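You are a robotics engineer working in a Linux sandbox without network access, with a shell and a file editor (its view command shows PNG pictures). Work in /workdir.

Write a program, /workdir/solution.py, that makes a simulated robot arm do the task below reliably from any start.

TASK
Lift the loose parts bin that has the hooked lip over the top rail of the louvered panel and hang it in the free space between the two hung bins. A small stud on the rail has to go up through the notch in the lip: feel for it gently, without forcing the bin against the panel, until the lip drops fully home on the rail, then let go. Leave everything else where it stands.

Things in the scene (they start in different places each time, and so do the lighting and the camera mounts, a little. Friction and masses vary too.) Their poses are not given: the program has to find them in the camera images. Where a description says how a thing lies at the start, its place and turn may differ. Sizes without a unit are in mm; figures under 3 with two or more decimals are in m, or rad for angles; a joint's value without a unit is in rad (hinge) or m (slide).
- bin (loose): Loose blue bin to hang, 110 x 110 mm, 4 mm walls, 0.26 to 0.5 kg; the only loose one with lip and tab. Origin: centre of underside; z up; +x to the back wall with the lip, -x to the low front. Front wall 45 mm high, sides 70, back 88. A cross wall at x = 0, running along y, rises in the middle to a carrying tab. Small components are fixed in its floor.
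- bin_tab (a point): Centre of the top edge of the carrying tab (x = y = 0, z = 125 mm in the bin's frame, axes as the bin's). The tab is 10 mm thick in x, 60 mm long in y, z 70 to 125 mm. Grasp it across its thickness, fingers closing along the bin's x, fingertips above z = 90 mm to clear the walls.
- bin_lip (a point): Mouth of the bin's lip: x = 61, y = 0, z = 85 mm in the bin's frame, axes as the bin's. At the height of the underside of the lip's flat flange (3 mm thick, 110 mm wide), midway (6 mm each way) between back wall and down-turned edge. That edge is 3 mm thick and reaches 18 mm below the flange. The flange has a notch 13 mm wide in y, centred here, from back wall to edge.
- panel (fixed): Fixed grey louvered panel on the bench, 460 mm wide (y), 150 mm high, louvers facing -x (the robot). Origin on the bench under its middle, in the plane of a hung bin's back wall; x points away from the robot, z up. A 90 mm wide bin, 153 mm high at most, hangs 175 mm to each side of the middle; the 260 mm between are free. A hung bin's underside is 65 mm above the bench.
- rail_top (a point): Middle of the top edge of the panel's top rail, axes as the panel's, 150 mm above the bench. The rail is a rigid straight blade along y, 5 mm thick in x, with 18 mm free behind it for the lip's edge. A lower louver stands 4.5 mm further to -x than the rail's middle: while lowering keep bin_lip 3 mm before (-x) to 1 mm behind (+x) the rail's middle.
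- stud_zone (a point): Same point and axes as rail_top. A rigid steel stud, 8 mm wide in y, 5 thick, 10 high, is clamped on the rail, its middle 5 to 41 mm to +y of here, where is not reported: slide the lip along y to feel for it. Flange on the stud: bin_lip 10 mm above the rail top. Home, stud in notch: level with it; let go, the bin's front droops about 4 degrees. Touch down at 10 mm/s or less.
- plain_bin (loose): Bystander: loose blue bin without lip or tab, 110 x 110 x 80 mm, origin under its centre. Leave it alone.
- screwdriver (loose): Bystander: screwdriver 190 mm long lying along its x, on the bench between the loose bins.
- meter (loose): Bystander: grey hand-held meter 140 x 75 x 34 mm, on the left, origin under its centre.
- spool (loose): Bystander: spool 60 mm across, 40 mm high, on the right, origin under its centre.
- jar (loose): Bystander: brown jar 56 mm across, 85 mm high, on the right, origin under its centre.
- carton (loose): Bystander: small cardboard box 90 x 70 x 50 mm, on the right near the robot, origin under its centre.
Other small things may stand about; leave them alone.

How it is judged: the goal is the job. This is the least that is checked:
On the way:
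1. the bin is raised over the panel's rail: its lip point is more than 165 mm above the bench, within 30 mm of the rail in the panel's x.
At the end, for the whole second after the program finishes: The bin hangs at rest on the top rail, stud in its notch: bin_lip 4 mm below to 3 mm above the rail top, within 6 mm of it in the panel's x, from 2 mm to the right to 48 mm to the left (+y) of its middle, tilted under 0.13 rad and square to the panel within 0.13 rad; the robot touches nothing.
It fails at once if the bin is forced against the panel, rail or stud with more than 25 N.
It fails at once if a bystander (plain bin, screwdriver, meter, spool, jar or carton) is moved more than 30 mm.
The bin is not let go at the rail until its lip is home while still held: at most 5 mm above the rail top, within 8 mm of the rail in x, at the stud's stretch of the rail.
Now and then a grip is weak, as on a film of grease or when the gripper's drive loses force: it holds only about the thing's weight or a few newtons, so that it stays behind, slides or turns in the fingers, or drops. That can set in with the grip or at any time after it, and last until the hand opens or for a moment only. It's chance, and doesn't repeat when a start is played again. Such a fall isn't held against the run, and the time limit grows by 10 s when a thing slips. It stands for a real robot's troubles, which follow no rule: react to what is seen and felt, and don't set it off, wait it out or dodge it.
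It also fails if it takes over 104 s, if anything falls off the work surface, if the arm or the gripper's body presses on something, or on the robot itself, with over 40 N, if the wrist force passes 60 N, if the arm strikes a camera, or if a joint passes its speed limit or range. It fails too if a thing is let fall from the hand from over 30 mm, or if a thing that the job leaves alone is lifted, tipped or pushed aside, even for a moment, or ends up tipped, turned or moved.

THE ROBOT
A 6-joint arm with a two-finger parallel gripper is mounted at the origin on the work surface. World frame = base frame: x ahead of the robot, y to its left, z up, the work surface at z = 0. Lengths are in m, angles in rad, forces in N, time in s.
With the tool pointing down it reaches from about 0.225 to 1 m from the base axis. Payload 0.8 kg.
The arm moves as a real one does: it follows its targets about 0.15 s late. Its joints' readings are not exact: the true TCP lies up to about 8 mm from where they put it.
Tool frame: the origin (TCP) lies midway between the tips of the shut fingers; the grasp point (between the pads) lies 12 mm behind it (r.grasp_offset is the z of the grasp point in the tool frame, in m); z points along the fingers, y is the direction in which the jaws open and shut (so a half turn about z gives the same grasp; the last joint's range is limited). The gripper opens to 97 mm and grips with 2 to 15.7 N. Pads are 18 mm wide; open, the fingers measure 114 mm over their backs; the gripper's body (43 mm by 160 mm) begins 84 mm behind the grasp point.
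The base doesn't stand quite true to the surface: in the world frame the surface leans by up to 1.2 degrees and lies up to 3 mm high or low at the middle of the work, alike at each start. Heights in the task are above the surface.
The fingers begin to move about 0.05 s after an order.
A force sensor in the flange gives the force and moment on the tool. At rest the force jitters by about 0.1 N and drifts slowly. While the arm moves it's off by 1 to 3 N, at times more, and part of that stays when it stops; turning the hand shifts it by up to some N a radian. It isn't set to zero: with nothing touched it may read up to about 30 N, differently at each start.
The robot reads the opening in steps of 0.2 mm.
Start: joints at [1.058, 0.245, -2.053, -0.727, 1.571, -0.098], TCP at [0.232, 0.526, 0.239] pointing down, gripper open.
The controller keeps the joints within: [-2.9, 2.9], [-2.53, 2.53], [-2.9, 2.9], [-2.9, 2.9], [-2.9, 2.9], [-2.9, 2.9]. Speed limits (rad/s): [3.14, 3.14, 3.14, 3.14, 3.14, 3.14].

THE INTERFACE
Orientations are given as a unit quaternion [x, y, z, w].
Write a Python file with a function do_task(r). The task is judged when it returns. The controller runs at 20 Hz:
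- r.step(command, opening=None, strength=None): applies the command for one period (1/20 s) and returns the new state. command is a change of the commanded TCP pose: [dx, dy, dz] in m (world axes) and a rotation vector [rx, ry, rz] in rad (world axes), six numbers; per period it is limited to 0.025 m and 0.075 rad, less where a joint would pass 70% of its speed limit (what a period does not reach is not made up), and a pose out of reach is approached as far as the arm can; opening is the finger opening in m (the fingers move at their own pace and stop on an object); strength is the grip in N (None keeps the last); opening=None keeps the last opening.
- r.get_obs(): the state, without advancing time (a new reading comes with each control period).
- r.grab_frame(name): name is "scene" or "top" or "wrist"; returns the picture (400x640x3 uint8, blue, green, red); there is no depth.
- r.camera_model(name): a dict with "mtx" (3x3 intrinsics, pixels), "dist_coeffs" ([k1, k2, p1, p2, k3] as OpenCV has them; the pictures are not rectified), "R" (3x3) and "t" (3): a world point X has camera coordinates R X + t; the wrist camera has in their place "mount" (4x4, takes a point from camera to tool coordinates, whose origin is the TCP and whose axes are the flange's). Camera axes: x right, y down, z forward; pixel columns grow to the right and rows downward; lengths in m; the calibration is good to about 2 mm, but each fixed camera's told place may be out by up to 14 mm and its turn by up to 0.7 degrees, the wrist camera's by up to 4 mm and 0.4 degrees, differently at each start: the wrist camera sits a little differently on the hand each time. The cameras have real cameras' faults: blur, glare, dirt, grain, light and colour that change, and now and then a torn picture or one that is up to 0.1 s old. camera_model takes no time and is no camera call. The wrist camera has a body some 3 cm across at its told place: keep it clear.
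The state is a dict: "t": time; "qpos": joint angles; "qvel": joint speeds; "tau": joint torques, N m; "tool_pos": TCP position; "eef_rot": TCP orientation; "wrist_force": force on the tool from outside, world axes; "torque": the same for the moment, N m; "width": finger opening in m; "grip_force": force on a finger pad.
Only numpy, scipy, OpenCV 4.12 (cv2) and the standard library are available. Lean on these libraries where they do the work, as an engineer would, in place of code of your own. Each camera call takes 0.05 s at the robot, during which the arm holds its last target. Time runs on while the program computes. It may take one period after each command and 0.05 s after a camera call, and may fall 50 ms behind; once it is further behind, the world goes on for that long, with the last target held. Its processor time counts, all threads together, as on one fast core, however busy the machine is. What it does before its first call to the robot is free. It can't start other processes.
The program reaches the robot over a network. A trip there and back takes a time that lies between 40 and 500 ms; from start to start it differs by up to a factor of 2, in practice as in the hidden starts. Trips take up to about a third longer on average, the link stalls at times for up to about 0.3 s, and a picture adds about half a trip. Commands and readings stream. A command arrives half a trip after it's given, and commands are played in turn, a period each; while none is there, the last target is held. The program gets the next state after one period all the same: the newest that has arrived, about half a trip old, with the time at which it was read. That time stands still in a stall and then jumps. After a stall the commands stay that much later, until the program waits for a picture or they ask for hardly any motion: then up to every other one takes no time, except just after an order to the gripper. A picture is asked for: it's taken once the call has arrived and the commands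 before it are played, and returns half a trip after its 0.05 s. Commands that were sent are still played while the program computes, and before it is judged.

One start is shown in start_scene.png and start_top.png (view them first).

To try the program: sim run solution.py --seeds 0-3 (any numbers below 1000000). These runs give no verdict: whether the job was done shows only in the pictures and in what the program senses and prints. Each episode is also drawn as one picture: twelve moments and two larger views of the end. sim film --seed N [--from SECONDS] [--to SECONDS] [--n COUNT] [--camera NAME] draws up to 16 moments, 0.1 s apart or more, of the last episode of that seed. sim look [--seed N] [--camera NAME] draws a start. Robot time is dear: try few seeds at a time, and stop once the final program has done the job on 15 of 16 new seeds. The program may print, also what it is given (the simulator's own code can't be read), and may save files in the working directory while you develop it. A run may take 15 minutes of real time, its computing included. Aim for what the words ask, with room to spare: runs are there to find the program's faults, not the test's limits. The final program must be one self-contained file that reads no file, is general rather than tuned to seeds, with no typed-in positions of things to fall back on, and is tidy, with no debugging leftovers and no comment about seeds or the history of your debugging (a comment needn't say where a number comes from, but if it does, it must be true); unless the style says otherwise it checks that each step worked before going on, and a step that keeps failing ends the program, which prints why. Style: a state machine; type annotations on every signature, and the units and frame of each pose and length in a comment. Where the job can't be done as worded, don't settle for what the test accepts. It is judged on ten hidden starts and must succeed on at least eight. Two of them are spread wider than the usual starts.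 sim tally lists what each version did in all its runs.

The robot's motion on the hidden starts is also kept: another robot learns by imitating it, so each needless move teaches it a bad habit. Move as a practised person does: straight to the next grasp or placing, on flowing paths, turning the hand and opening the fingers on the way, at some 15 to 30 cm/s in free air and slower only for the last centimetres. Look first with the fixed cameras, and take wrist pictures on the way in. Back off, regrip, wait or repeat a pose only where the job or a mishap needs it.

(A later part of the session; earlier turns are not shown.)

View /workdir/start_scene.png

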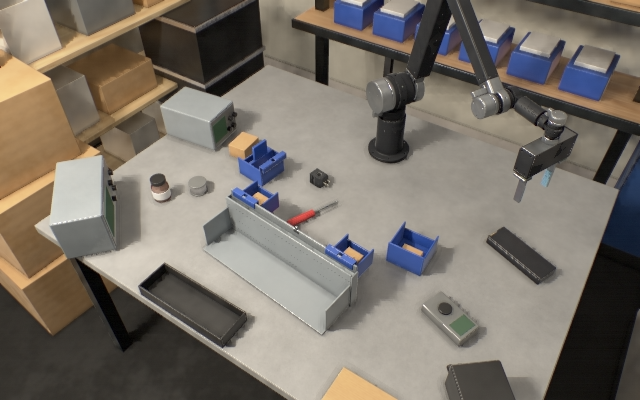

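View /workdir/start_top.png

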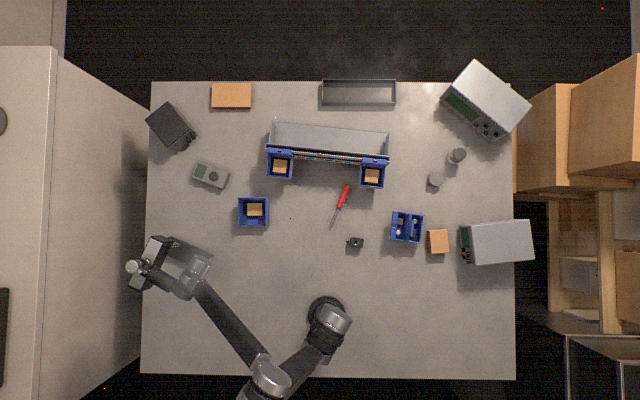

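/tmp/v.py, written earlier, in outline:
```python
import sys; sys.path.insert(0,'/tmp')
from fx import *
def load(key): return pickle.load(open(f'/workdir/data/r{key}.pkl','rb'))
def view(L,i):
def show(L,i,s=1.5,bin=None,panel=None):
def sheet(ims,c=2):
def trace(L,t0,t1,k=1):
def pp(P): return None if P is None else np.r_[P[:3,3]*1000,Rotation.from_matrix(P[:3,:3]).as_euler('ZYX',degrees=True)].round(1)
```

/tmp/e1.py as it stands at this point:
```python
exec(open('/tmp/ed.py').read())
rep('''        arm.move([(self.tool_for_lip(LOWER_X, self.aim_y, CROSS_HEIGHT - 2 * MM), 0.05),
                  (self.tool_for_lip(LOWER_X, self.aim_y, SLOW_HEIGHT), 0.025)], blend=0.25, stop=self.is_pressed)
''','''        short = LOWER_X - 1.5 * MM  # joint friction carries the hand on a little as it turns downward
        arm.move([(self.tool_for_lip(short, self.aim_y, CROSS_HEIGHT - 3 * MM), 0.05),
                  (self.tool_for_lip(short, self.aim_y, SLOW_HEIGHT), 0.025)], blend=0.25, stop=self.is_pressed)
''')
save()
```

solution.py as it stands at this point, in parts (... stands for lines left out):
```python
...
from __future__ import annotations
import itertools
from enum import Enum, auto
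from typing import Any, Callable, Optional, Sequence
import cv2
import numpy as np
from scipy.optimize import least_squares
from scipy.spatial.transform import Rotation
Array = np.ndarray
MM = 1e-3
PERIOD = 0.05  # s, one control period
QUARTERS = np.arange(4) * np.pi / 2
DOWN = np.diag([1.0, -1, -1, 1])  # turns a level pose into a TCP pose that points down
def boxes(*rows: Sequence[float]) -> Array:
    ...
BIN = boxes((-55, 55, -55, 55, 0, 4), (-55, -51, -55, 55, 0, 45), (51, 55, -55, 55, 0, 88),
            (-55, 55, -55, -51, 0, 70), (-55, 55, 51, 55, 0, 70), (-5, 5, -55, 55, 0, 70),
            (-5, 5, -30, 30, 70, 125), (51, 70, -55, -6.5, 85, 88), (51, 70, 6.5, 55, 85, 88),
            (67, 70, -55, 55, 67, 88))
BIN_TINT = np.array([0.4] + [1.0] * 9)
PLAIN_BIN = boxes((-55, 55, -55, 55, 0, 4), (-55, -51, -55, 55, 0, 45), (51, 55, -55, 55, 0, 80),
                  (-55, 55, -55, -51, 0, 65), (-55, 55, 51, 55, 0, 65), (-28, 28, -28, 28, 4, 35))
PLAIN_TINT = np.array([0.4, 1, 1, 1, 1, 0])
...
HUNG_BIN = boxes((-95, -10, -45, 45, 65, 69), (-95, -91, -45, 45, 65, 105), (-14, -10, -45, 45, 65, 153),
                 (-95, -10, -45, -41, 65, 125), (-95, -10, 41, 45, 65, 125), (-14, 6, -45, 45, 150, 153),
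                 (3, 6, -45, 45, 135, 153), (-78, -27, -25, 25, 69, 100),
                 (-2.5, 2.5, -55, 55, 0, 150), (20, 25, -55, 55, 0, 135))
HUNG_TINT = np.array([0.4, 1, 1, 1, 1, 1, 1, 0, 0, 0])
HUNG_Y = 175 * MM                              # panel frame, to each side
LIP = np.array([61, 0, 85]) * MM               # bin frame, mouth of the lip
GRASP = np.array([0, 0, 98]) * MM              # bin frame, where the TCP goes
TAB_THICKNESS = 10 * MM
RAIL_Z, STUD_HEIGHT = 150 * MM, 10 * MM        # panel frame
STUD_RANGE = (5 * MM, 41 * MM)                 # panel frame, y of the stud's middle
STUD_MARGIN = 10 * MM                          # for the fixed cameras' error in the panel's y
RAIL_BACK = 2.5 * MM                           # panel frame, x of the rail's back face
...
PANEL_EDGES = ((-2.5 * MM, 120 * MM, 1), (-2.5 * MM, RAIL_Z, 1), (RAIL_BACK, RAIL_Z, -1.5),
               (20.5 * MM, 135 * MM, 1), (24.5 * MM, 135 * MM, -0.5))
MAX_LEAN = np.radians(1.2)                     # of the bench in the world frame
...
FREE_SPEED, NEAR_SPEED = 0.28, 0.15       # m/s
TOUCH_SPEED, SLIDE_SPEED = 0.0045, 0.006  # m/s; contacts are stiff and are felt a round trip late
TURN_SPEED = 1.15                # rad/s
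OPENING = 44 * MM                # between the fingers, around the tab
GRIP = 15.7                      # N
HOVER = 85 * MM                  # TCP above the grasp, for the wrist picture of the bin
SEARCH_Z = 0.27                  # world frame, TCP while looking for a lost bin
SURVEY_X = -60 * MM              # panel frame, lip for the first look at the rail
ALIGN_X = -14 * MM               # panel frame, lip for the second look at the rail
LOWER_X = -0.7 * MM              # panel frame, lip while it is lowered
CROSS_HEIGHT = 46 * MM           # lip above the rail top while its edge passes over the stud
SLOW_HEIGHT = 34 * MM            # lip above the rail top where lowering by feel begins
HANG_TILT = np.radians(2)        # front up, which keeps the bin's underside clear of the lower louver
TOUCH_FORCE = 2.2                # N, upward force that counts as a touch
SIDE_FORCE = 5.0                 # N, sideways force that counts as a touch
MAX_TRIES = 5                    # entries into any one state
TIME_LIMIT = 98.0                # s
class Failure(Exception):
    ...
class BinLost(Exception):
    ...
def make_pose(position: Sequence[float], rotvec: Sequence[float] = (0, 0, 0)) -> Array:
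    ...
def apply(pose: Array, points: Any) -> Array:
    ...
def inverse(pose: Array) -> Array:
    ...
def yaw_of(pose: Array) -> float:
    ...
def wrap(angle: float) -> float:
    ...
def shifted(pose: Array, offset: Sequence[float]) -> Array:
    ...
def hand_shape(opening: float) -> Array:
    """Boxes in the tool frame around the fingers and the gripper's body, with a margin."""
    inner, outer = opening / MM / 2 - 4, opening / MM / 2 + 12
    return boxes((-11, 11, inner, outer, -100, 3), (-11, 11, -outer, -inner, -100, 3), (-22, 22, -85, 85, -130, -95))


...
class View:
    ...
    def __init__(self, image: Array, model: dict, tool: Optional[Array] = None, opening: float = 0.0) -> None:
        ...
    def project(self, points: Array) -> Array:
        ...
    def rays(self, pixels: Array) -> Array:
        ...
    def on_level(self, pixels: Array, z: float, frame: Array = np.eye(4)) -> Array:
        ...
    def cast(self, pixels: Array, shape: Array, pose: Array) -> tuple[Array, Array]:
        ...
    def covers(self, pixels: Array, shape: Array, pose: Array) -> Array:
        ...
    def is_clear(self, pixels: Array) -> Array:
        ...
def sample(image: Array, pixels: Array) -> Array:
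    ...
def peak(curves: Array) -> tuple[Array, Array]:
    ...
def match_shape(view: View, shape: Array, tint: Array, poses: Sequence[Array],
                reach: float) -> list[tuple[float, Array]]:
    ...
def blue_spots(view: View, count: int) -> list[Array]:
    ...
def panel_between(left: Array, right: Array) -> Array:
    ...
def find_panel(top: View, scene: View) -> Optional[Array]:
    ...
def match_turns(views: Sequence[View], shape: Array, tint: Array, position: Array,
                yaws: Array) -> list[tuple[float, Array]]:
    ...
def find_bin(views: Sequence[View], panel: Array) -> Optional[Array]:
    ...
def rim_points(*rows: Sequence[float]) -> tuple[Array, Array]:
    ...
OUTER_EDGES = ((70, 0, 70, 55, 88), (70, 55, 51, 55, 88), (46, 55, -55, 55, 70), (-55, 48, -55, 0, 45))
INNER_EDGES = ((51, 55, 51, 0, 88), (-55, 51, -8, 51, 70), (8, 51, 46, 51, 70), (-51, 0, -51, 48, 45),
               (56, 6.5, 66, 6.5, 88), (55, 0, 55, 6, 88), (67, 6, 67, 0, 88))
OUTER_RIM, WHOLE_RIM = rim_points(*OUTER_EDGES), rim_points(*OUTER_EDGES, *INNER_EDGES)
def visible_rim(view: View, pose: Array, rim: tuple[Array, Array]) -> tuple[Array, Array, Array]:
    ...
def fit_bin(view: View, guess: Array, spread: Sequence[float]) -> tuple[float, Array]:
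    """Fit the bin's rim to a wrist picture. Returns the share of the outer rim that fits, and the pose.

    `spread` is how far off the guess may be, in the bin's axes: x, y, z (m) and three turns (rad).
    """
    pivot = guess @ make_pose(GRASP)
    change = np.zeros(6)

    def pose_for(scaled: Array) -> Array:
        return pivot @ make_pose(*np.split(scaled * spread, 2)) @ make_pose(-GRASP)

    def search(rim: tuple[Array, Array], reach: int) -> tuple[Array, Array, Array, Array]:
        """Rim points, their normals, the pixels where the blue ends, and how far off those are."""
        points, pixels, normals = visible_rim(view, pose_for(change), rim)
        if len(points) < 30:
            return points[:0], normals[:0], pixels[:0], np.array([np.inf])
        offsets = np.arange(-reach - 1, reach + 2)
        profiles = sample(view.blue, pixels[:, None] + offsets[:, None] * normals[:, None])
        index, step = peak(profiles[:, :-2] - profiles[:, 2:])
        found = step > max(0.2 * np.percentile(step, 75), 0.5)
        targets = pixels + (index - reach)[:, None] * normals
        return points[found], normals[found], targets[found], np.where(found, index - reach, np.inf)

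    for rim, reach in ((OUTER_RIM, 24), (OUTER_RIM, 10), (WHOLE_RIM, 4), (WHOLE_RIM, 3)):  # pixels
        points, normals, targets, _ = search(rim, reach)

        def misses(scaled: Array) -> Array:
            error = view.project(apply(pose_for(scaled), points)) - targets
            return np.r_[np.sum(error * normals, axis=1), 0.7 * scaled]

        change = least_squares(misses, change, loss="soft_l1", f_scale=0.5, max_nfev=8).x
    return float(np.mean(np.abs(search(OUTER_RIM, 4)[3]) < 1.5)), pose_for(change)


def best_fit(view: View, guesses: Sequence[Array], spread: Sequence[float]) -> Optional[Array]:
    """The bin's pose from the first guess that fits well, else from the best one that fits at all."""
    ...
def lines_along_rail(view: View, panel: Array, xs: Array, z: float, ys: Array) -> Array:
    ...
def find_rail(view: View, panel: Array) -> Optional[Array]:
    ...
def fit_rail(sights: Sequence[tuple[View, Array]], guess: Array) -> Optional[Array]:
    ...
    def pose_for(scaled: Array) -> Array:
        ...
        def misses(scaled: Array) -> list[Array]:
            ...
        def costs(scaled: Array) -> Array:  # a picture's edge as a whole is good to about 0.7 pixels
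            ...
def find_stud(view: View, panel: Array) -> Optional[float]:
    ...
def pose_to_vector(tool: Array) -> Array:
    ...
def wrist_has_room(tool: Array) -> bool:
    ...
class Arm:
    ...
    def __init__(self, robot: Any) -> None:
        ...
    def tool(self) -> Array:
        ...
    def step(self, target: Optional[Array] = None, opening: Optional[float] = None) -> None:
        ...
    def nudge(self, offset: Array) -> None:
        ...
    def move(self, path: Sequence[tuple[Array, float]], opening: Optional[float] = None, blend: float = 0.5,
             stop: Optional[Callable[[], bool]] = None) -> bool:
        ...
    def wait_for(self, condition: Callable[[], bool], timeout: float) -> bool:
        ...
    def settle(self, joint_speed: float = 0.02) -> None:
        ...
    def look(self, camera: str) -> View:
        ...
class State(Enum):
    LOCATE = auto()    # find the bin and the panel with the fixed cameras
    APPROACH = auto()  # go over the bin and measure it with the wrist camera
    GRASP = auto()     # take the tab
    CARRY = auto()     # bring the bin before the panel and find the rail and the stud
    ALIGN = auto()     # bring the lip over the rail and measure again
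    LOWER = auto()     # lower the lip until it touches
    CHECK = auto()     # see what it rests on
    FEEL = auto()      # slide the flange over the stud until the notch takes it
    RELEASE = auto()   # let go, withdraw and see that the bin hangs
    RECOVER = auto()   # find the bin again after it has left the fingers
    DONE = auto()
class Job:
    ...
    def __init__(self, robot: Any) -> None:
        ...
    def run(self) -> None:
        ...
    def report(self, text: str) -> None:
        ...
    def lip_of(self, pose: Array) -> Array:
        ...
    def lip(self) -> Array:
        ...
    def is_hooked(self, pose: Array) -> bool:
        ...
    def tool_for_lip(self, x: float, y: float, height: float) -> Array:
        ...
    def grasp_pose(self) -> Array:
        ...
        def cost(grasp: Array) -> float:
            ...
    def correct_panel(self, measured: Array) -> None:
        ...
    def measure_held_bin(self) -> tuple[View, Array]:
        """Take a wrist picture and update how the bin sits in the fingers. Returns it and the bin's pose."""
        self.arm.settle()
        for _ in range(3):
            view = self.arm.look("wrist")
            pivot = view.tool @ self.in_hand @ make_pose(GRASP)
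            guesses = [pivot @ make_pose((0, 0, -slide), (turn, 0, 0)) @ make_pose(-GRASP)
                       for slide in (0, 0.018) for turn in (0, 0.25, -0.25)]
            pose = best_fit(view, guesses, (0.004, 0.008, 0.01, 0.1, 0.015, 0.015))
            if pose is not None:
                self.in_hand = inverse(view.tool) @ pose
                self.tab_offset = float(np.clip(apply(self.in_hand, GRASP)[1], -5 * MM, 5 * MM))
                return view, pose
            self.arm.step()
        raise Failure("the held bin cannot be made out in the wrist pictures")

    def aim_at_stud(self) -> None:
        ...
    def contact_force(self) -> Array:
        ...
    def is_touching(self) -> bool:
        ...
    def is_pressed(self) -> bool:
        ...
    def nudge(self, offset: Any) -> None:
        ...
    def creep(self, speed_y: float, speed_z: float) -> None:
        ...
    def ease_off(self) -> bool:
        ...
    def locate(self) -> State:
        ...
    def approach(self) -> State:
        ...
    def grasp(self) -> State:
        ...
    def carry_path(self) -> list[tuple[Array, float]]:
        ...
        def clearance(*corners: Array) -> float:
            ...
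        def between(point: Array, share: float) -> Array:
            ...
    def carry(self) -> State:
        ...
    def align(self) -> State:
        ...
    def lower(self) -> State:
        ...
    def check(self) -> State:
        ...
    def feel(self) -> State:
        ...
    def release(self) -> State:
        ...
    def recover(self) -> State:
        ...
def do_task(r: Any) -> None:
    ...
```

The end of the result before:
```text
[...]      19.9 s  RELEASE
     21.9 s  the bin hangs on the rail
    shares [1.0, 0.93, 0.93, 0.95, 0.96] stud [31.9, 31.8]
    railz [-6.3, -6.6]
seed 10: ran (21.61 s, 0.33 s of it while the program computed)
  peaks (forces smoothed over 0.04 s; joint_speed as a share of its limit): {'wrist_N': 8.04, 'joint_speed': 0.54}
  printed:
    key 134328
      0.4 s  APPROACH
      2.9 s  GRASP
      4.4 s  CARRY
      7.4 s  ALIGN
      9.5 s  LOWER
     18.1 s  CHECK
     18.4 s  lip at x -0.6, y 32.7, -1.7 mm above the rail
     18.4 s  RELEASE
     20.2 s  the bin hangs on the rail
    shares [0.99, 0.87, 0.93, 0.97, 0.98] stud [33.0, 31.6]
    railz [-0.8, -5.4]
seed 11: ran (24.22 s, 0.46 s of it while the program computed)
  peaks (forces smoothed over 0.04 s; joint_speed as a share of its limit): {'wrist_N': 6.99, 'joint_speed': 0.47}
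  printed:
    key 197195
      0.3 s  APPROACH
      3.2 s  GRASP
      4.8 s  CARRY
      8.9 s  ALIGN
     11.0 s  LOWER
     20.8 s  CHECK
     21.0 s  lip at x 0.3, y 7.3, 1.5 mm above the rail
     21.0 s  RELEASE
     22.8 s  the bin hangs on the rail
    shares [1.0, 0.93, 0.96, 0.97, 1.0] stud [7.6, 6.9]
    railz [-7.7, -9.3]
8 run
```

```bash
cd /tmp; python3 v.py 160067:3,4,5 75510:3,4,5 41229:4,5; python3 -c "
from v import *
L=load(160067);L['ev']=[e for e in L['ev'] if e[1]<6];events(L);trace(L,14,15,2);trace(L,15.1,21.4,6);print();trace(L,33,36,6);L=load(75510);L['ev']=[e for e in L['ev'] if e[1]<6];events(L);trace(L,13.3,14.3,2);L=load(41229);events(L);trace(L,21,24,3)"
```

View /tmp/a.png

```text
find_panel 1 [666.4  56.4   0.   -8.6   0.    0. ]
find_bin 1 [441.9 403.8   0.   53.    0.    0. ]
fit_bin 2 1.0 [442.5 400.   -1.9  52.7  -0.2   0.1] tool in bin [   3.5    3.6  185.8   90.3   -0.1 -179.8]
fit_bin 3 0.91 [544.7  95.6 107.9  -8.4   5.3   1. ] tool in bin [ -3.1   0.4 101.3  89.9   0.7 176.6]
find_rail 3 [667.5  52.5  -2.8  -7.8  -0.1   0.2]
fit_rail 3 [668.2  52.4  -2.8  -7.9  -0.1   0.2]
fit_bin 4 0.91 [595.3  96.2 110.8  -7.9   1.6   0.3] tool in bin [ -2.5   0.8 101.4  89.8   0.6 177. ]
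fit_rail 4 [669.6  51.9  -5.5  -8.2  -0.1   0.1]
fit_bin 5 0.92 [611.1  92.7  75.9  -8.4   2.1   0.1] tool in bin [ -3.5   0.4 101.3  90.    0.5 176.8]
14.07 LOWER [-0.   0.  -0.2] [-0.2 32.5 19. ] [-4.2 -1.1 -5. ] [-0.05 -0.21 -0.05] 9.8 15.7
14.17 LOWER [-0.   0.  -0.2] [-0.2 32.4 18.4] [-3.9 -1.4 -4.9] [-0.05 -0.28 -0.07] 9.8 15.7
14.26 LOWER [-0.   0.  -0.2] [-0.2 32.4 18.1] [-3.8 -0.9 -5.2] [-0.05 -0.38 -0.07] 9.8 15.7
14.34 LOWER [-0.   0.  -0.2] [-0.3 32.3 17.7] [-3.9 -1.3 -5.1] [-0.08 -0.45 -0.06] 9.8 15.7
14.47 LOWER [-0.   0.  -0.2] [-0.3 32.3 17.3] [-3.  -1.4 -4.6] [-0.09 -0.59 -0.07] 9.8 15.7
14.57 LOWER [-0.   0.  -0.2] [-0.3 32.3 16.9] [-2.5 -1.5 -4.2] [-0.12 -0.69 -0.07] 9.8 15.7
14.67 LOWER [-0.   0.  -0.2] [-0.4 32.3 16.5] [-1.9 -1.1 -4.2] [-0.11 -0.8  -0.07] 9.8 15.7
14.78 LOWER [0. 0. 0.] [-0.4 32.3 16. ] [-1.5 -2.1 -4. ] [-0.15 -0.91 -0.05] 9.8 15.7
15.16 FEEL [-0.   0.3 -0. ] [ 0.4 32.  13.7] [-0.7 -2.9 -4.3] [-0.2  -1.13 -0.08] 10.1 15.8
15.46 FEEL [-0.   0.3 -0. ] [ 0.3 32.  13.6] [-0.9 -2.4 -3.8] [-0.16 -1.12 -0.05] 10.1 15.8
15.76 FEEL [-0.1  0.  -0.1] [ 0.3 32.2 13.7] [ 4.1 -4.1 -6.2] [-0.57 -1.91 -0.14] 10.1 15.8
15.98 FEEL [-0.   0.3 -0. ] [ 0.1 32.7 13.3] [ 1.  -4.1 -5. ] [-0.58 -1.53 -0.17] 10.1 15.8
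16.36 FEEL [-0.1  0.  -0.1] [ 0.1 33.6 13.2] [ 1.  -5.3 -5.5] [-0.75 -1.62 -0.21] 10.1 15.9
16.65 FEEL [-0.   0.3 -0. ] [ 0.  34.4 13. ] [ 1.9 -4.1 -5.2] [-0.67 -1.59 -0.17] 10.1 15.9
16.96 FEEL [-0.1  0.  -0.1] [ 0.1 35.1 12.9] [ 0.7 -4.3 -4.5] [-0.61 -1.5  -0.15] 10.1 15.9
17.27 FEEL [-0.   0.3 -0. ] [ 0.1 36.1 12.8] [ 1.4 -4.8 -5.2] [-0.65 -1.64 -0.15] 10.1 15.9
17.56 FEEL [-0.   0.  -0.1] [-0.1 37.2 12.5] [ 3.5 -3.8 -5. ] [-0.64 -1.87 -0.13] 10.1 15.9
17.87 FEEL [ 0.   0.3 -0. ] [-0.1 37.9 12.3] [ 2.  -3.9 -4.4] [-0.66 -1.64 -0.12] 10.1 15.9
18.13 FEEL [ 0.   0.3 -0. ] [-0.2 38.9 12.1] [ 3.6 -5.  -4.9] [-0.77 -1.89 -0.11] 10.1 15.9
18.45 FEEL [-0.1 -0.3 -0. ] [-0.4 39.8 11.9] [ 4.5 -6.5 -4.7] [-1.04 -2.12 -0.11] 10.3 15.9
18.77 FEEL [-0.1 -0.3 -0. ] [-0.3 40.2 11.9] [ 2.6 -5.5 -4.2] [-0.83 -1.78 -0.1 ] 10.3 15.9
19.03 FEEL [-0.1 -0.3 -0. ] [-0.2 40.3 12. ] [ 1.7 -5.2 -4.1] [-0.73 -1.62 -0.1 ] 10.1 15.9
19.37 FEEL [-0.1 -0.3 -0. ] [-0.3 40.3 11.8] [ 4.1 -5.8 -4.6] [-0.9  -2.05 -0.1 ] 10.3 15.9
19.65 FEEL [-0.   0.  -0.1] [-0.5 40.2 11.6] [ 5.2 -4.1 -5.4] [-0.69 -2.24 -0.03] 10.3 16.0
19.96 FEEL [-0.  -0.3 -0. ] [-0.8 39.7 11.2] [ 4.3 -2.3 -4.2] [-0.35 -2.17  0.03] 10.3 16.0
20.26 FEEL [-0.  -0.3 -0. ] [-0.8 39.7 11.3] [ 3.8 -1.7 -3.2] [-0.24 -2.03  0.02] 10.3 16.0
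20.56 FEEL [-0.  -0.3  0. ] [-0.8 39.4 11.1] [ 3.7 -0.2 -1.6] [ 0.11 -1.96  0.09] 10.3 16.0
20.86 FEEL [-0.  -0.3  0. ] [-0.7 38.3 10.8] [ 5.   0.6 -2.5] [ 0.34 -2.19  0.13] 10.3 16.0
21.16 CHECK [0. 0. 0.] [-0.7 36.9 10.4] [ 4.   1.3 -2.4] [ 0.46 -2.2   0.14] 10.3 15.9

33.17 LOWER [ 0.  -0.  -0.2] [-0.7 32.8 10.1] [-6.9 -1.  -5.6] [ 0.02  0.18 -0.08] 9.8 15.7
33.47 LOWER [-0.   0.  -0.2] [-0.7 32.8  8.7] [-6.5 -0.8 -6. ] [ 0.02  0.17 -0.07] 9.8 15.7
33.73 LOWER [-0.   0.  -0.2] [-0.7 32.8  7.4] [-6.7 -2.1 -5.6] [-0.01  0.18 -0.07] 9.8 15.7
33.84 LOWER [0. 0. 0.] [-0.7 32.8  6.8] [-6.3 -1.2 -5.4] [ 0.01  0.17 -0.07] 9.8 15.7
34.36 LOWER [-0.   0.  -0.2] [-0.6 32.8  5.3] [-6.4 -1.1 -5.7] [ 0.02  0.19 -0.08] 9.8 15.7
34.65 LOWER [-0.   0.  -0.2] [-0.7 32.8  4.4] [-6.8 -1.  -5.4] [ 0.01  0.19 -0.07] 9.8 15.7
34.94 LOWER [ 0.  -0.  -0.2] [-0.7 32.8  3. ] [-6.9 -1.3 -5.7] [ 0.03  0.19 -0.09] 9.8 15.7
35.26 LOWER [-0.   0.  -0.2] [-0.5 33.   2. ] [-6.9 -1.1 -4.2] [ 0.04  0.17 -0.07] 9.8 15.7
35.55 CHECK [0. 0. 0.] [ 0.2 33.1  1.5] [-7.9 -1.2 -2.3] [ 0.11  0.11 -0.06] 9.8 15.7
find_panel 1 [681.2 -31.2   0.   -4.8   0.    0. ]
find_bin 1 [463.7 147.9   0.  -34.    0.    0. ]
fit_bin 2 1.0 [458.7 150.5  -3.6 -34.7   0.2   0.7] tool in bin [  3.9   3.1 187.5  90.7   0.6 179.7]
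fit_bin 3 0.85 [554.6   3.6 108.4  -4.9   1.4   0.9] tool in bin [   0.2    0.6   98.2   90.1    0.  -179.5]
find_rail 3 [676.7 -28.6  -5.1  -4.8  -0.1   0.7]
fit_rail 3 [677.6 -28.7  -5.1  -4.5  -0.1   0.7]
fit_bin 4 0.86 [594.7 -12.3 104.4  -4.6   9.2   0.7] tool in bin [ -7.8   1.  102.4  90.3  -0.1 173.2]
fit_rail 4 [679.  -29.   -7.7  -4.6  -0.1   0.6]
fit_bin 5 0.86 [616.4 -14.6  75.5  -4.4   1.2   0.9] tool in bin [ -7.5   1.3 102.4  90.2   0.  173.6]
13.31 LOWER [ 0.   0.  -0.2] [-0.7 10.2 18.9] [ 0.8 -8.2 -6.4] [-0.48  0.07  0.24] 9.8 15.7
13.40 LOWER [ 0.   0.  -0.2] [-0.7 10.2 18.5] [ 0.4 -8.  -6.3] [-0.47  0.1   0.26] 9.8 15.7
13.50 LOWER [-0.   0.  -0.2] [-0.7 10.1 18.1] [ 0.3 -8.1 -6.4] [-0.46  0.09  0.24] 9.8 15.7
13.59 LOWER [-0.   0.  -0.2] [-0.7 10.1 17.6] [ 0.3 -7.6 -6.1] [-0.44  0.09  0.25] 9.8 15.7
13.70 LOWER [-0.   0.  -0.2] [-0.7 10.2 17.1] [ 0.3 -7.8 -6.4] [-0.43  0.13  0.24] 9.8 15.7
13.79 LOWER [-0.   0.  -0.2] [-0.6 10.1 16.8] [ 0.4 -7.9 -5.7] [-0.44  0.05  0.23] 9.8 15.7
13.89 LOWER [-0.   0.  -0.2] [-0.3 10.1 16.7] [ 0.3 -7.8 -4.6] [-0.44  0.01  0.24] 9.8 15.7
14.00 LOWER [-0.7 -0.3  1.1] [-0.1 10.1 16.6] [-2.2 -8.1 -0.8] [-0.53  0.46  0.3 ] 9.8 15.7
14.10 CHECK [0. 0. 0.] [ 0.  10.  16.6] [-4.  -8.3  1.6] [-0.62  0.66  0.31] 9.8 15.7
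find_panel 1 [670.8 -10.7   0.   -5.    0.    0. ]
find_bin 1 [ 447.3 -372.6    0.   146.     0.     0. ]
fit_bin 2 0.98 [ 438.3 -366.6  -11.3  146.2   -1.    -0.4] tool in bin [ -6.7  -2.2 195.5 -90.2   0.3 179. ]
fit_bin 3 0.89 [544.7  25.6 109.4  -5.1   0.4  -0.1] tool in bin [  0.6  -0.   96.5 -89.9   0.8 177.8]
find_rail 3 [664.3  -5.   -8.2  -5.    0.7   0.8]
fit_rail 3 [664.5  -5.   -8.2  -5.2   0.7   0.8]
fit_bin 4 0.95 [588.3  17.  105.9  -5.1   4.1   0.5] tool in bin [ -0.7  -0.7  97.8 -89.9   1.  179.2]
fit_rail 4 [664.7  -4.9  -8.5  -5.1   0.7   0.8]
fit_bin 5 0.97 [604.2  16.   65.4  -5.    2.5   0.5] tool in bin [ -1.1  -0.7  97.5 -89.9   1.2 179.2]
fit_bin 6 0.95 [604.2  20.6  63.6  -8.3   1.2   0.8] tool in bin [ -1.6  -0.4  98.  -86.9   0.6 177.4]
fit_bin 7 0.99 [607.1  17.9  57.6  -5.1  -3.1   1.6] tool in bin [  6.6   6.8 188.8 -90.    0.1 172.7]
21.01 LOWER [-0.   0.  -0.2] [-0.7 17.   8.4] [-1.7 -7.9 -2.5] [-0.22 -0.03 -0.07] 9.8 15.7
21.16 LOWER [-0.   0.  -0.2] [-0.7 17.   7.7] [-2.1 -8.7 -2.4] [-0.24 -0.01 -0.09] 9.8 15.7
21.30 LOWER [-0.   0.  -0.2] [-0.7 17.   7.1] [-1.9 -8.6 -2.7] [-0.23 -0.02 -0.08] 9.8 15.7
21.46 LOWER [-0.   0.  -0.2] [-0.7 17.   6.3] [-2.1 -8.3 -1.8] [-0.22  0.02 -0.1 ] 9.8 15.7
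21.61 LOWER [-0.   0.  -0.2] [-0.4 17.   6.1] [-1.6 -8.2 -1.4] [-0.22 -0.01 -0.07] 9.8 15.7
21.76 LOWER [0. 0. 0.] [ 0.  17.   5.9] [-2.  -8.1  0.1] [-0.2  -0.06 -0.06] 9.8 15.7
22.17 FEEL [0. 0. 0.] [ 0.8 17.1  5.9] [-0.1 -8.4  0.3] [-0.24 -0.41 -0.07] 9.8 15.7
22.31 FEEL [-0.1  0.3  0. ] [ 0.6 17.1  5.8] [ 0.1 -8.3  1.5] [-0.24 -0.51 -0.09] 9.8 15.8
22.48 FEEL [-0.1  0.3  0.1] [ 0.4 17.1  5.6] [ 0.2 -8.5  2.1] [-0.24 -0.57 -0.07] 10.1 15.8
22.62 FEEL [-0.   0.3  0.1] [ 0.2 17.1  5.5] [ 0.3 -9.2  3. ] [-0.38 -0.59 -0.12] 10.1 16.0
22.77 FEEL [0.  0.3 0.1] [-0.6 17.8  4.9] [  0.1 -10.7   3. ] [-0.65 -0.54 -0.16] 10.1 16.1
22.89 FEEL [0.  0.3 0.1] [-1.  18.3  4.6] [ -0.5 -11.1   3.3] [-0.8  -0.53 -0.22] 10.3 16.2
23.06 FEEL [0.1 0.3 0.1] [-1.4 19.   4.2] [ -1.3 -13.7   2.9] [-1.14 -0.47 -0.29] 10.3 16.4
23.23 FEEL [0.1 0.3 0.1] [-1.8 20.   4. ] [ -0.2 -13.9   1.6] [-1.27 -0.48 -0.32] 10.5 16.5
23.36 FEEL [0. 0. 0.] [-2.  20.7  4.4] [ -1.4 -15.    1. ] [-1.3  -0.34 -0.34] 10.7 16.5
23.52 FEEL [0. 0. 0.] [-2.2 21.1  4.2] [ -0.1 -16.   -0.2] [-1.55 -0.65 -0.33] 10.7 16.5
23.65 FEEL [0. 0. 0.] [-2.3 21.1  4.2] [  0.9 -15.8  -0.7] [-1.52 -0.85 -0.33] 10.7 16.6
23.80 FEEL [0. 0. 0.] [-2.3 21.1  4.1] [  1.5 -15.8  -0.9] [-1.51 -0.91 -0.36] 10.7 16.6
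23.96 LOWER [ 0.5 -1.2  0.3] [-2.3 21.1  4.1] [  1.3 -15.8  -1. ] [-1.53 -0.92 -0.36] 10.7 16.6
Traceback (most recent call last):
  File "/tmp/v.py", line 29, in <module>
    sheet([show(load(a.split(':')[0]),int(i)) for a in sys.argv[1:] for i in a.split(':')[1].split(',')])
           ~~~~^^^^^^^^^^^^^^^^^^^^^^^^^^^^^^
  File "/tmp/v.py", line 17, in show
    for x,z in ((RAIL_BACK,RAIL_Z),(.0205,PLATE_Z)): dot(lines_along_rail(v,panel,np.array([x]),z,np.arange(-.1,.13,.008)),(0,0,255))
                                          ^^^^^^^
NameError: name 'PLATE_Z' is not defined
```

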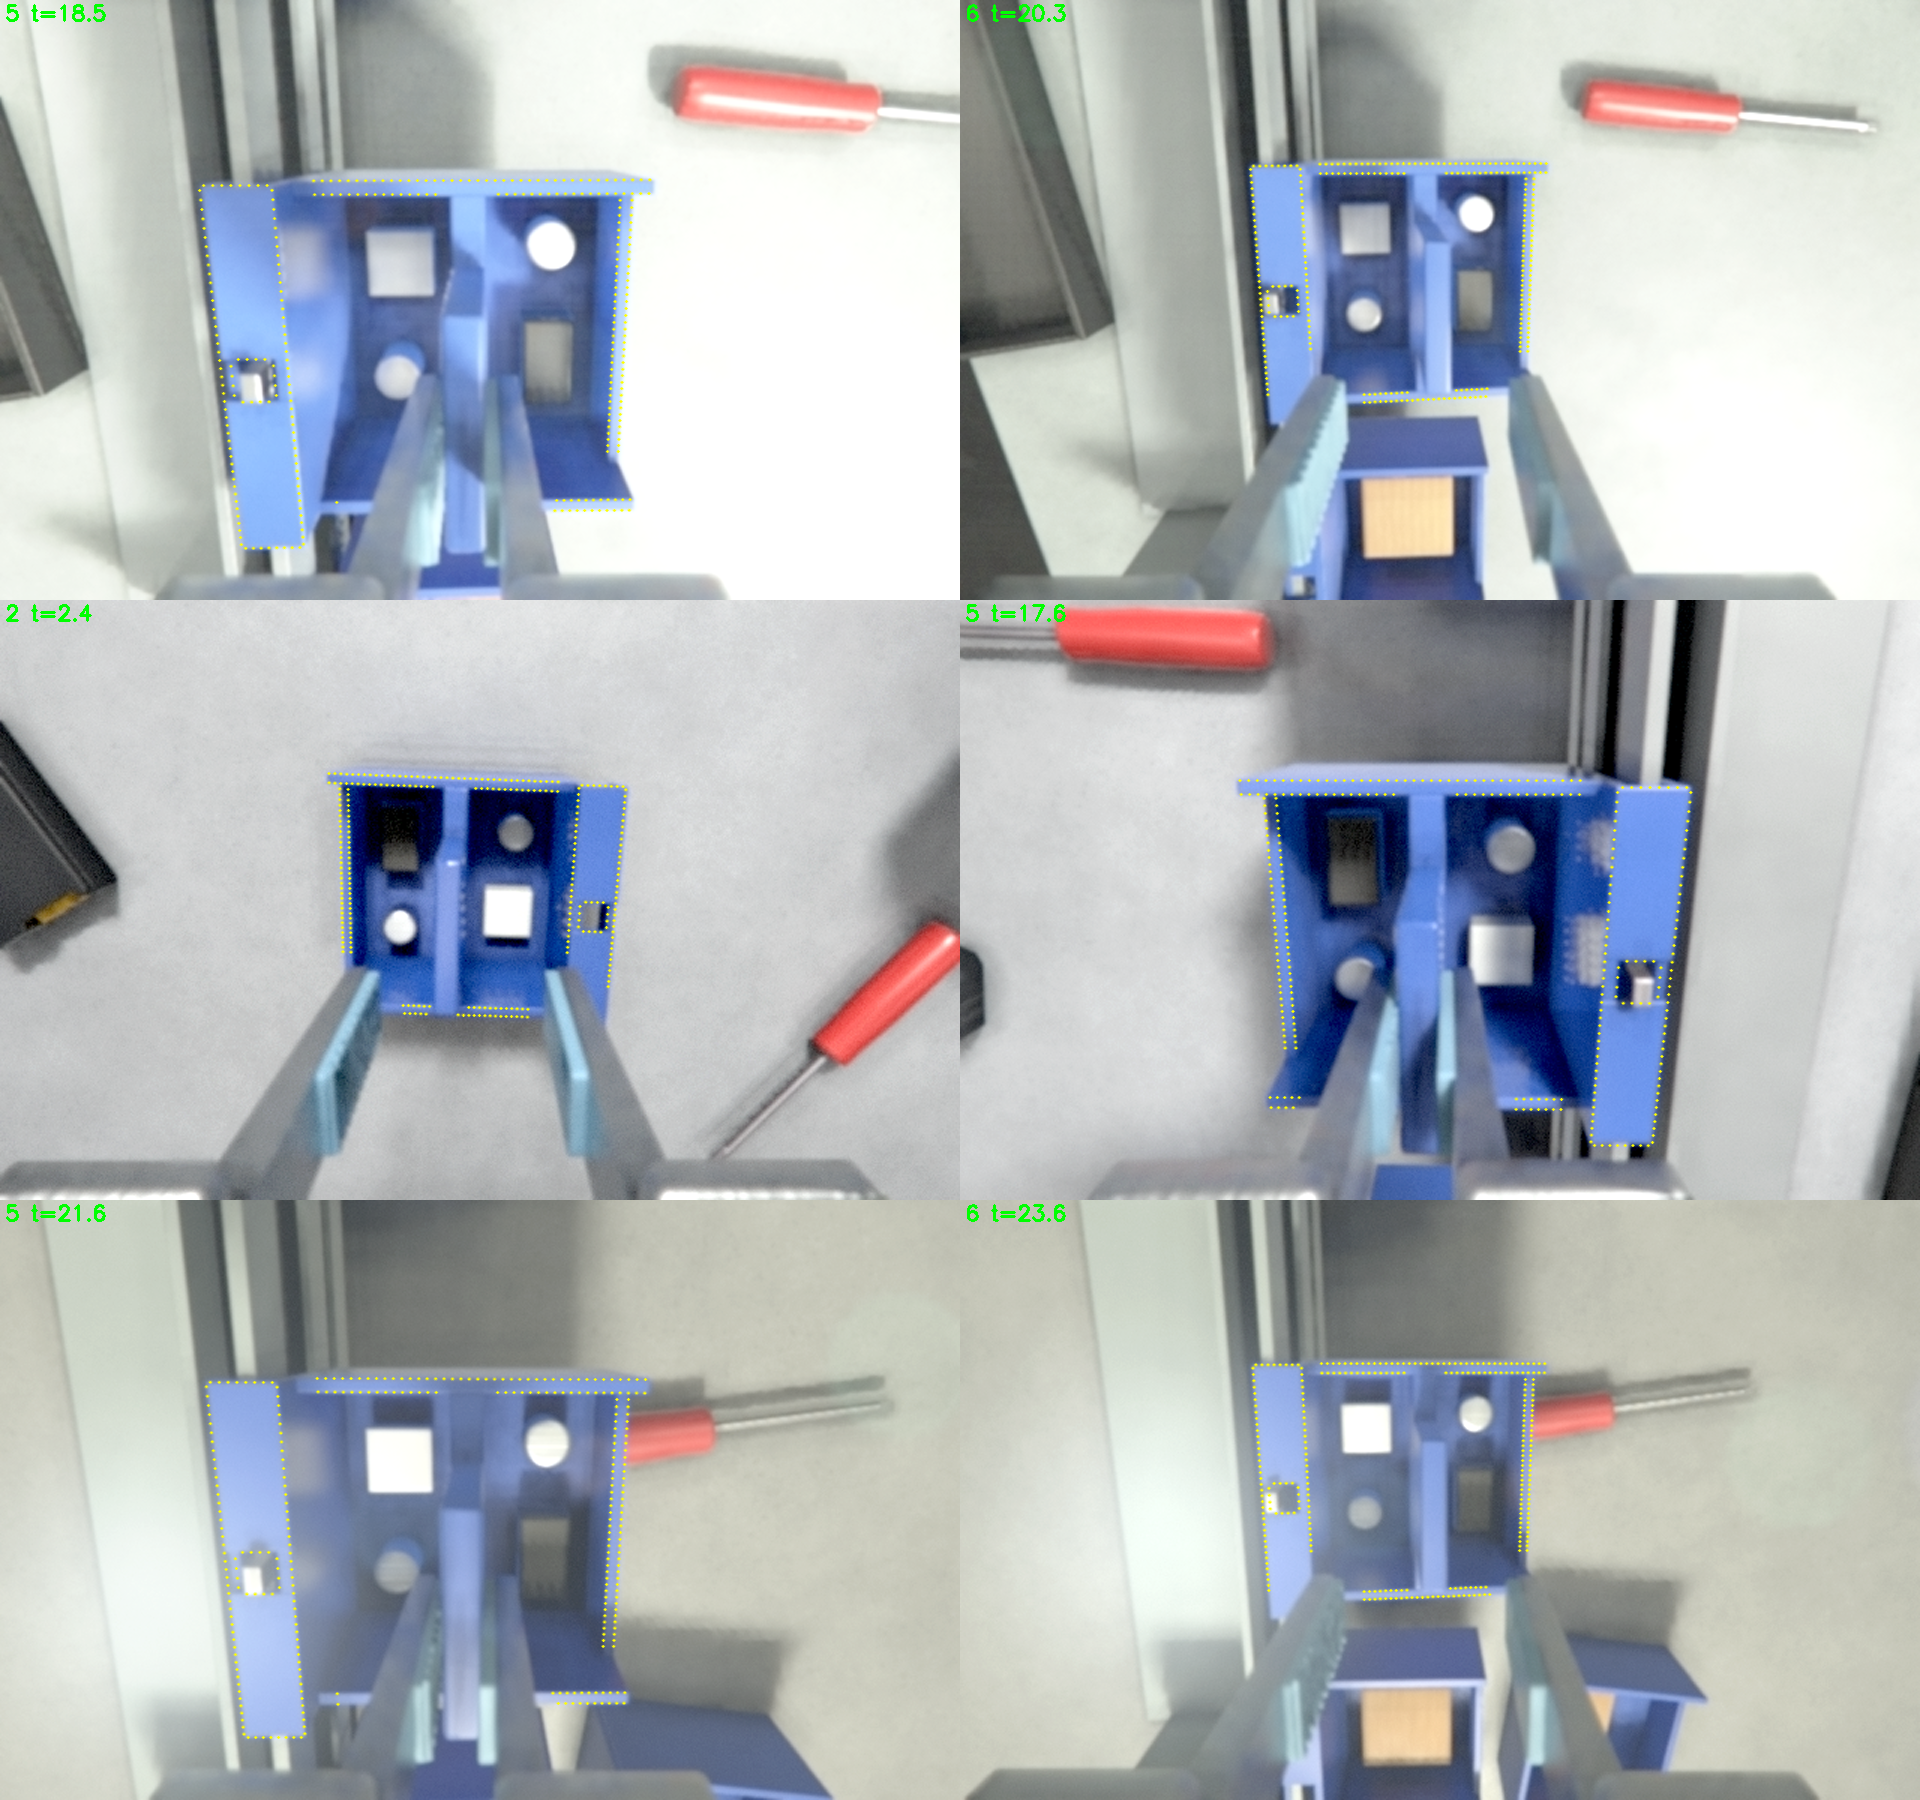

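```bash
cd /tmp; sed -i 's/PLATE_Z/.135/' v.py; rm a.png; cat > t3.py <<'E'
from v import *
ims=[]
for k,i in ((160067,3),(75510,4),(41229,3),(75510,3)): ims.append(show(load(k),i,s=2.6)[200:1040,250:1250])
sheet(ims)
E
python3 t3.py
```

View /tmp/a.png

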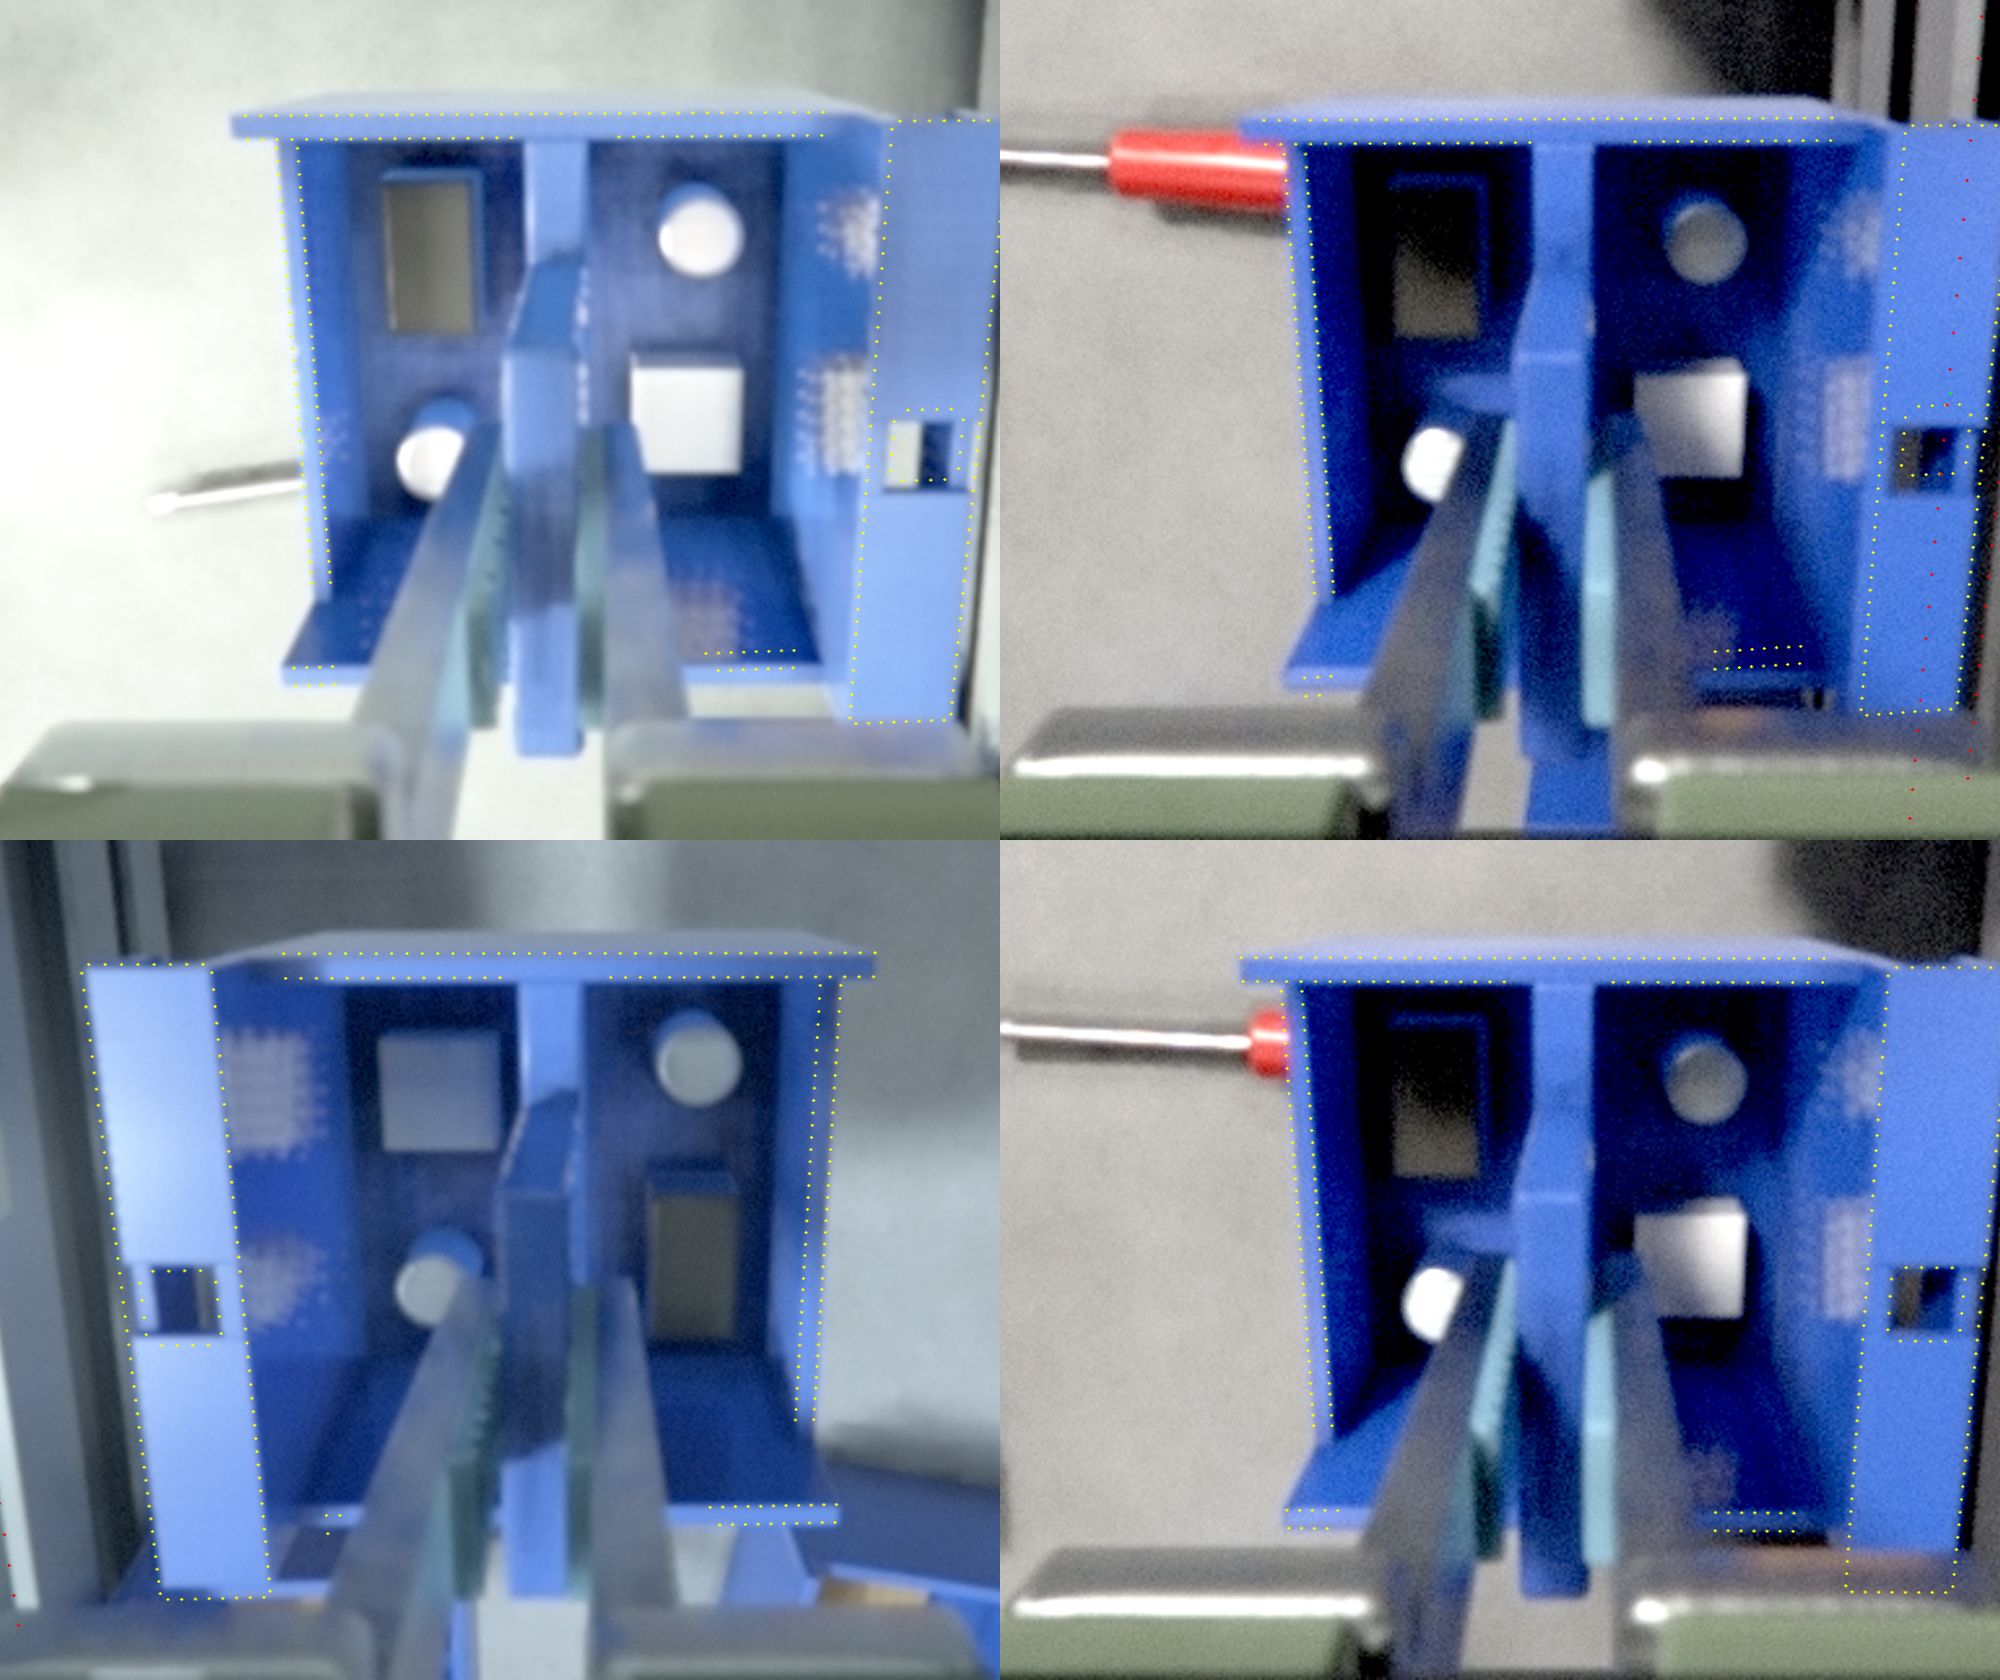

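```bash
cd /workdir; cat > /tmp/e1.py <<'E'
exec(open('/tmp/ed.py').read())
rep("(-22, 22, -85, 85, -130, -95)","(-26, 26, -85, 85, -130, -93)")
rep("0.7 * scaled]","2.5 * scaled]")
rep('''loss="soft_l1", f_scale=0.5, max_nfev=8).x''','''loss=loss, f_scale=0.7, max_nfev=10).x''')
rep('''    for rim, reach in ((OUTER_RIM, 24), (OUTER_RIM, 10), (WHOLE_RIM, 4), (WHOLE_RIM, 3)):  # pixels
''','''    for rim, reach, loss in ((OUTER_RIM, 24, "soft_l1"), (OUTER_RIM, 10, "soft_l1"),  # reach in pixels
                             (WHOLE_RIM, 5, "soft_l1"), (WHOLE_RIM, 3, "cauchy")):
''')
rep("best_fit(view, guesses, (0.004, 0.008, 0.01, 0.1, 0.015, 0.015))","best_fit(view, guesses, (0.004, 0.008, 0.01, 0.1, 1e-4, 1e-4))  # the pads fix two turns")
save()
E
python3 /tmp/e1.py; cd /tmp; cat > t3.py <<'E'
from v import *
import glob
for f in sorted(glob.glob('/workdir/data/r*.pkl')):
    L=pickle.load(open(f,'rb'));e=[e for e in L['ev'] if e[0]=='fit_bin' and e[1]==3][0]
    H=inverse(view(L,3).tool)@e[3][0];print(f[14:],end=' ')
    g=[e for e in L['ev'] if e[0]=='fit_bin' and e[1]==2][0];sh,P=fit_bin(view(L,2),g[3][0],(0.02, 0.02, 0.008, .015,.015, 0.2));print(round(sh,2),pp(P)[2],np.degrees(np.cross((0,0,1),P[:3,2]))[:2].round(1),end='  ')
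    for i in (3,4,5):
        v=view(L,i);sh,P=fit_bin(v,v.tool@H,(0.004, 0.008, 0.01, 0.1, 1e-4, 1e-4));print(round(sh,2),(apply(inverse(v.tool)@P,LIP)*1000).round(1),pp(inverse(P)@v.tool)[4],end=' | ')
    print()
E
python3 t3.py
```

```text
r134328.pkl 0.99 -3.1 [-0.  -0.3]  0.93 [-0.4 58.  13.4] 1.0 | 0.93 [-0.4 58.1 13.1] 1.0 | 0.96 [ 0.1 58.6 13.5] 2.1 | 
r160067.pkl 1.0 -1.8 [ 0.1 -0.1]  0.91 [-0.1 60.9 13.7] 0.3 | 0.91 [-0.1 60.6 13.8] 0.5 | 0.91 [-0.1 61.2 14.2] 0.2 | 
r185532.pkl 1.0 -9.8 [0.8 0.3]  0.97 [  0.2 -60.3  13.3] 0.1 | 0.97 [  0.2 -60.3  13.3] 0.2 | 0.96 [  0.1 -61.2  13.4] 0.5 | 
r197195.pkl 1.0 -3.0 [0.4 1. ]  0.94 [ 0.4 62.3 13.8] -0.4 | 0.95 [ 0.5 62.3 13.7] -0.6 | 0.93 [ 0.1 62.9 14.3] -0.1 | 
r200219.pkl 1.0 -9.0 [1.1 0.1]  0.93 [-0.8 62.2 13.2] 0.4 | 0.93 [-0.8 62.2 13.1] 0.5 | 0.94 [-0.7 62.8 13.5] 0.8 | 
r20026.pkl 1.0 -0.7 [1.3 0.2]  0.87 [  0.4 -60.8  14. ] -0.3 | 0.96 [  0.4 -60.6  14. ] -0.2 | 0.95 [  0.2 -61.1  13.8] -0.1 | 
r272685.pkl 1.0 -0.6 [ 0.8 -0.1]  0.96 [ 0.8 59.5 13.4] 0.1 | 0.93 [ 0.8 59.5 13.4] 0.0 | 0.91 [ 0.6 60.3 14. ] -0.4 | 
r307473.pkl 1.0 -12.1 [1.7 0.1]  0.96 [  0.  -64.1  12.3] -0.2 | 0.96 [  0.1 -64.   13. ] -0.2 | 0.97 [  0.  -64.6  12.8] -0.0 | 
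r41229.pkl 0.98 -11.6 [0.6 0.7]  0.96 [ -0.3 -62.6  12.9] 0.7 | 0.95 [ -0.4 -62.6  13. ] 0.8 | 0.96 [ -0.4 -63.   12.7] 1.0 | 
r42735.pkl 0.83 1.9 [0.2 0.4]  0.96 [-0.3 60.8 13. ] 0.7 | 0.94 [-0.3 60.7 13.1] 0.8 | 0.95 [-0.1 61.1 13.4] 1.4 | 
r75510.pkl 1.0 -3.0 [ 0.7 -0.4]  0.93 [-0.8 61.7 13.4] -0.1 | 0.91 [-0.9 61.5 13.9] 0.0 | 0.93 [-1.  61.6 13.9] -0.1 | 
r89297.pkl 1.0 -11.5 [1.5 0.4]  0.97 [  0.6 -60.5  17.8] -1.0 | 0.97 [  0.6 -60.4  17.9] -1.0 | 0.97 [  0.5 -61.5  18.5] -0.8 |
```

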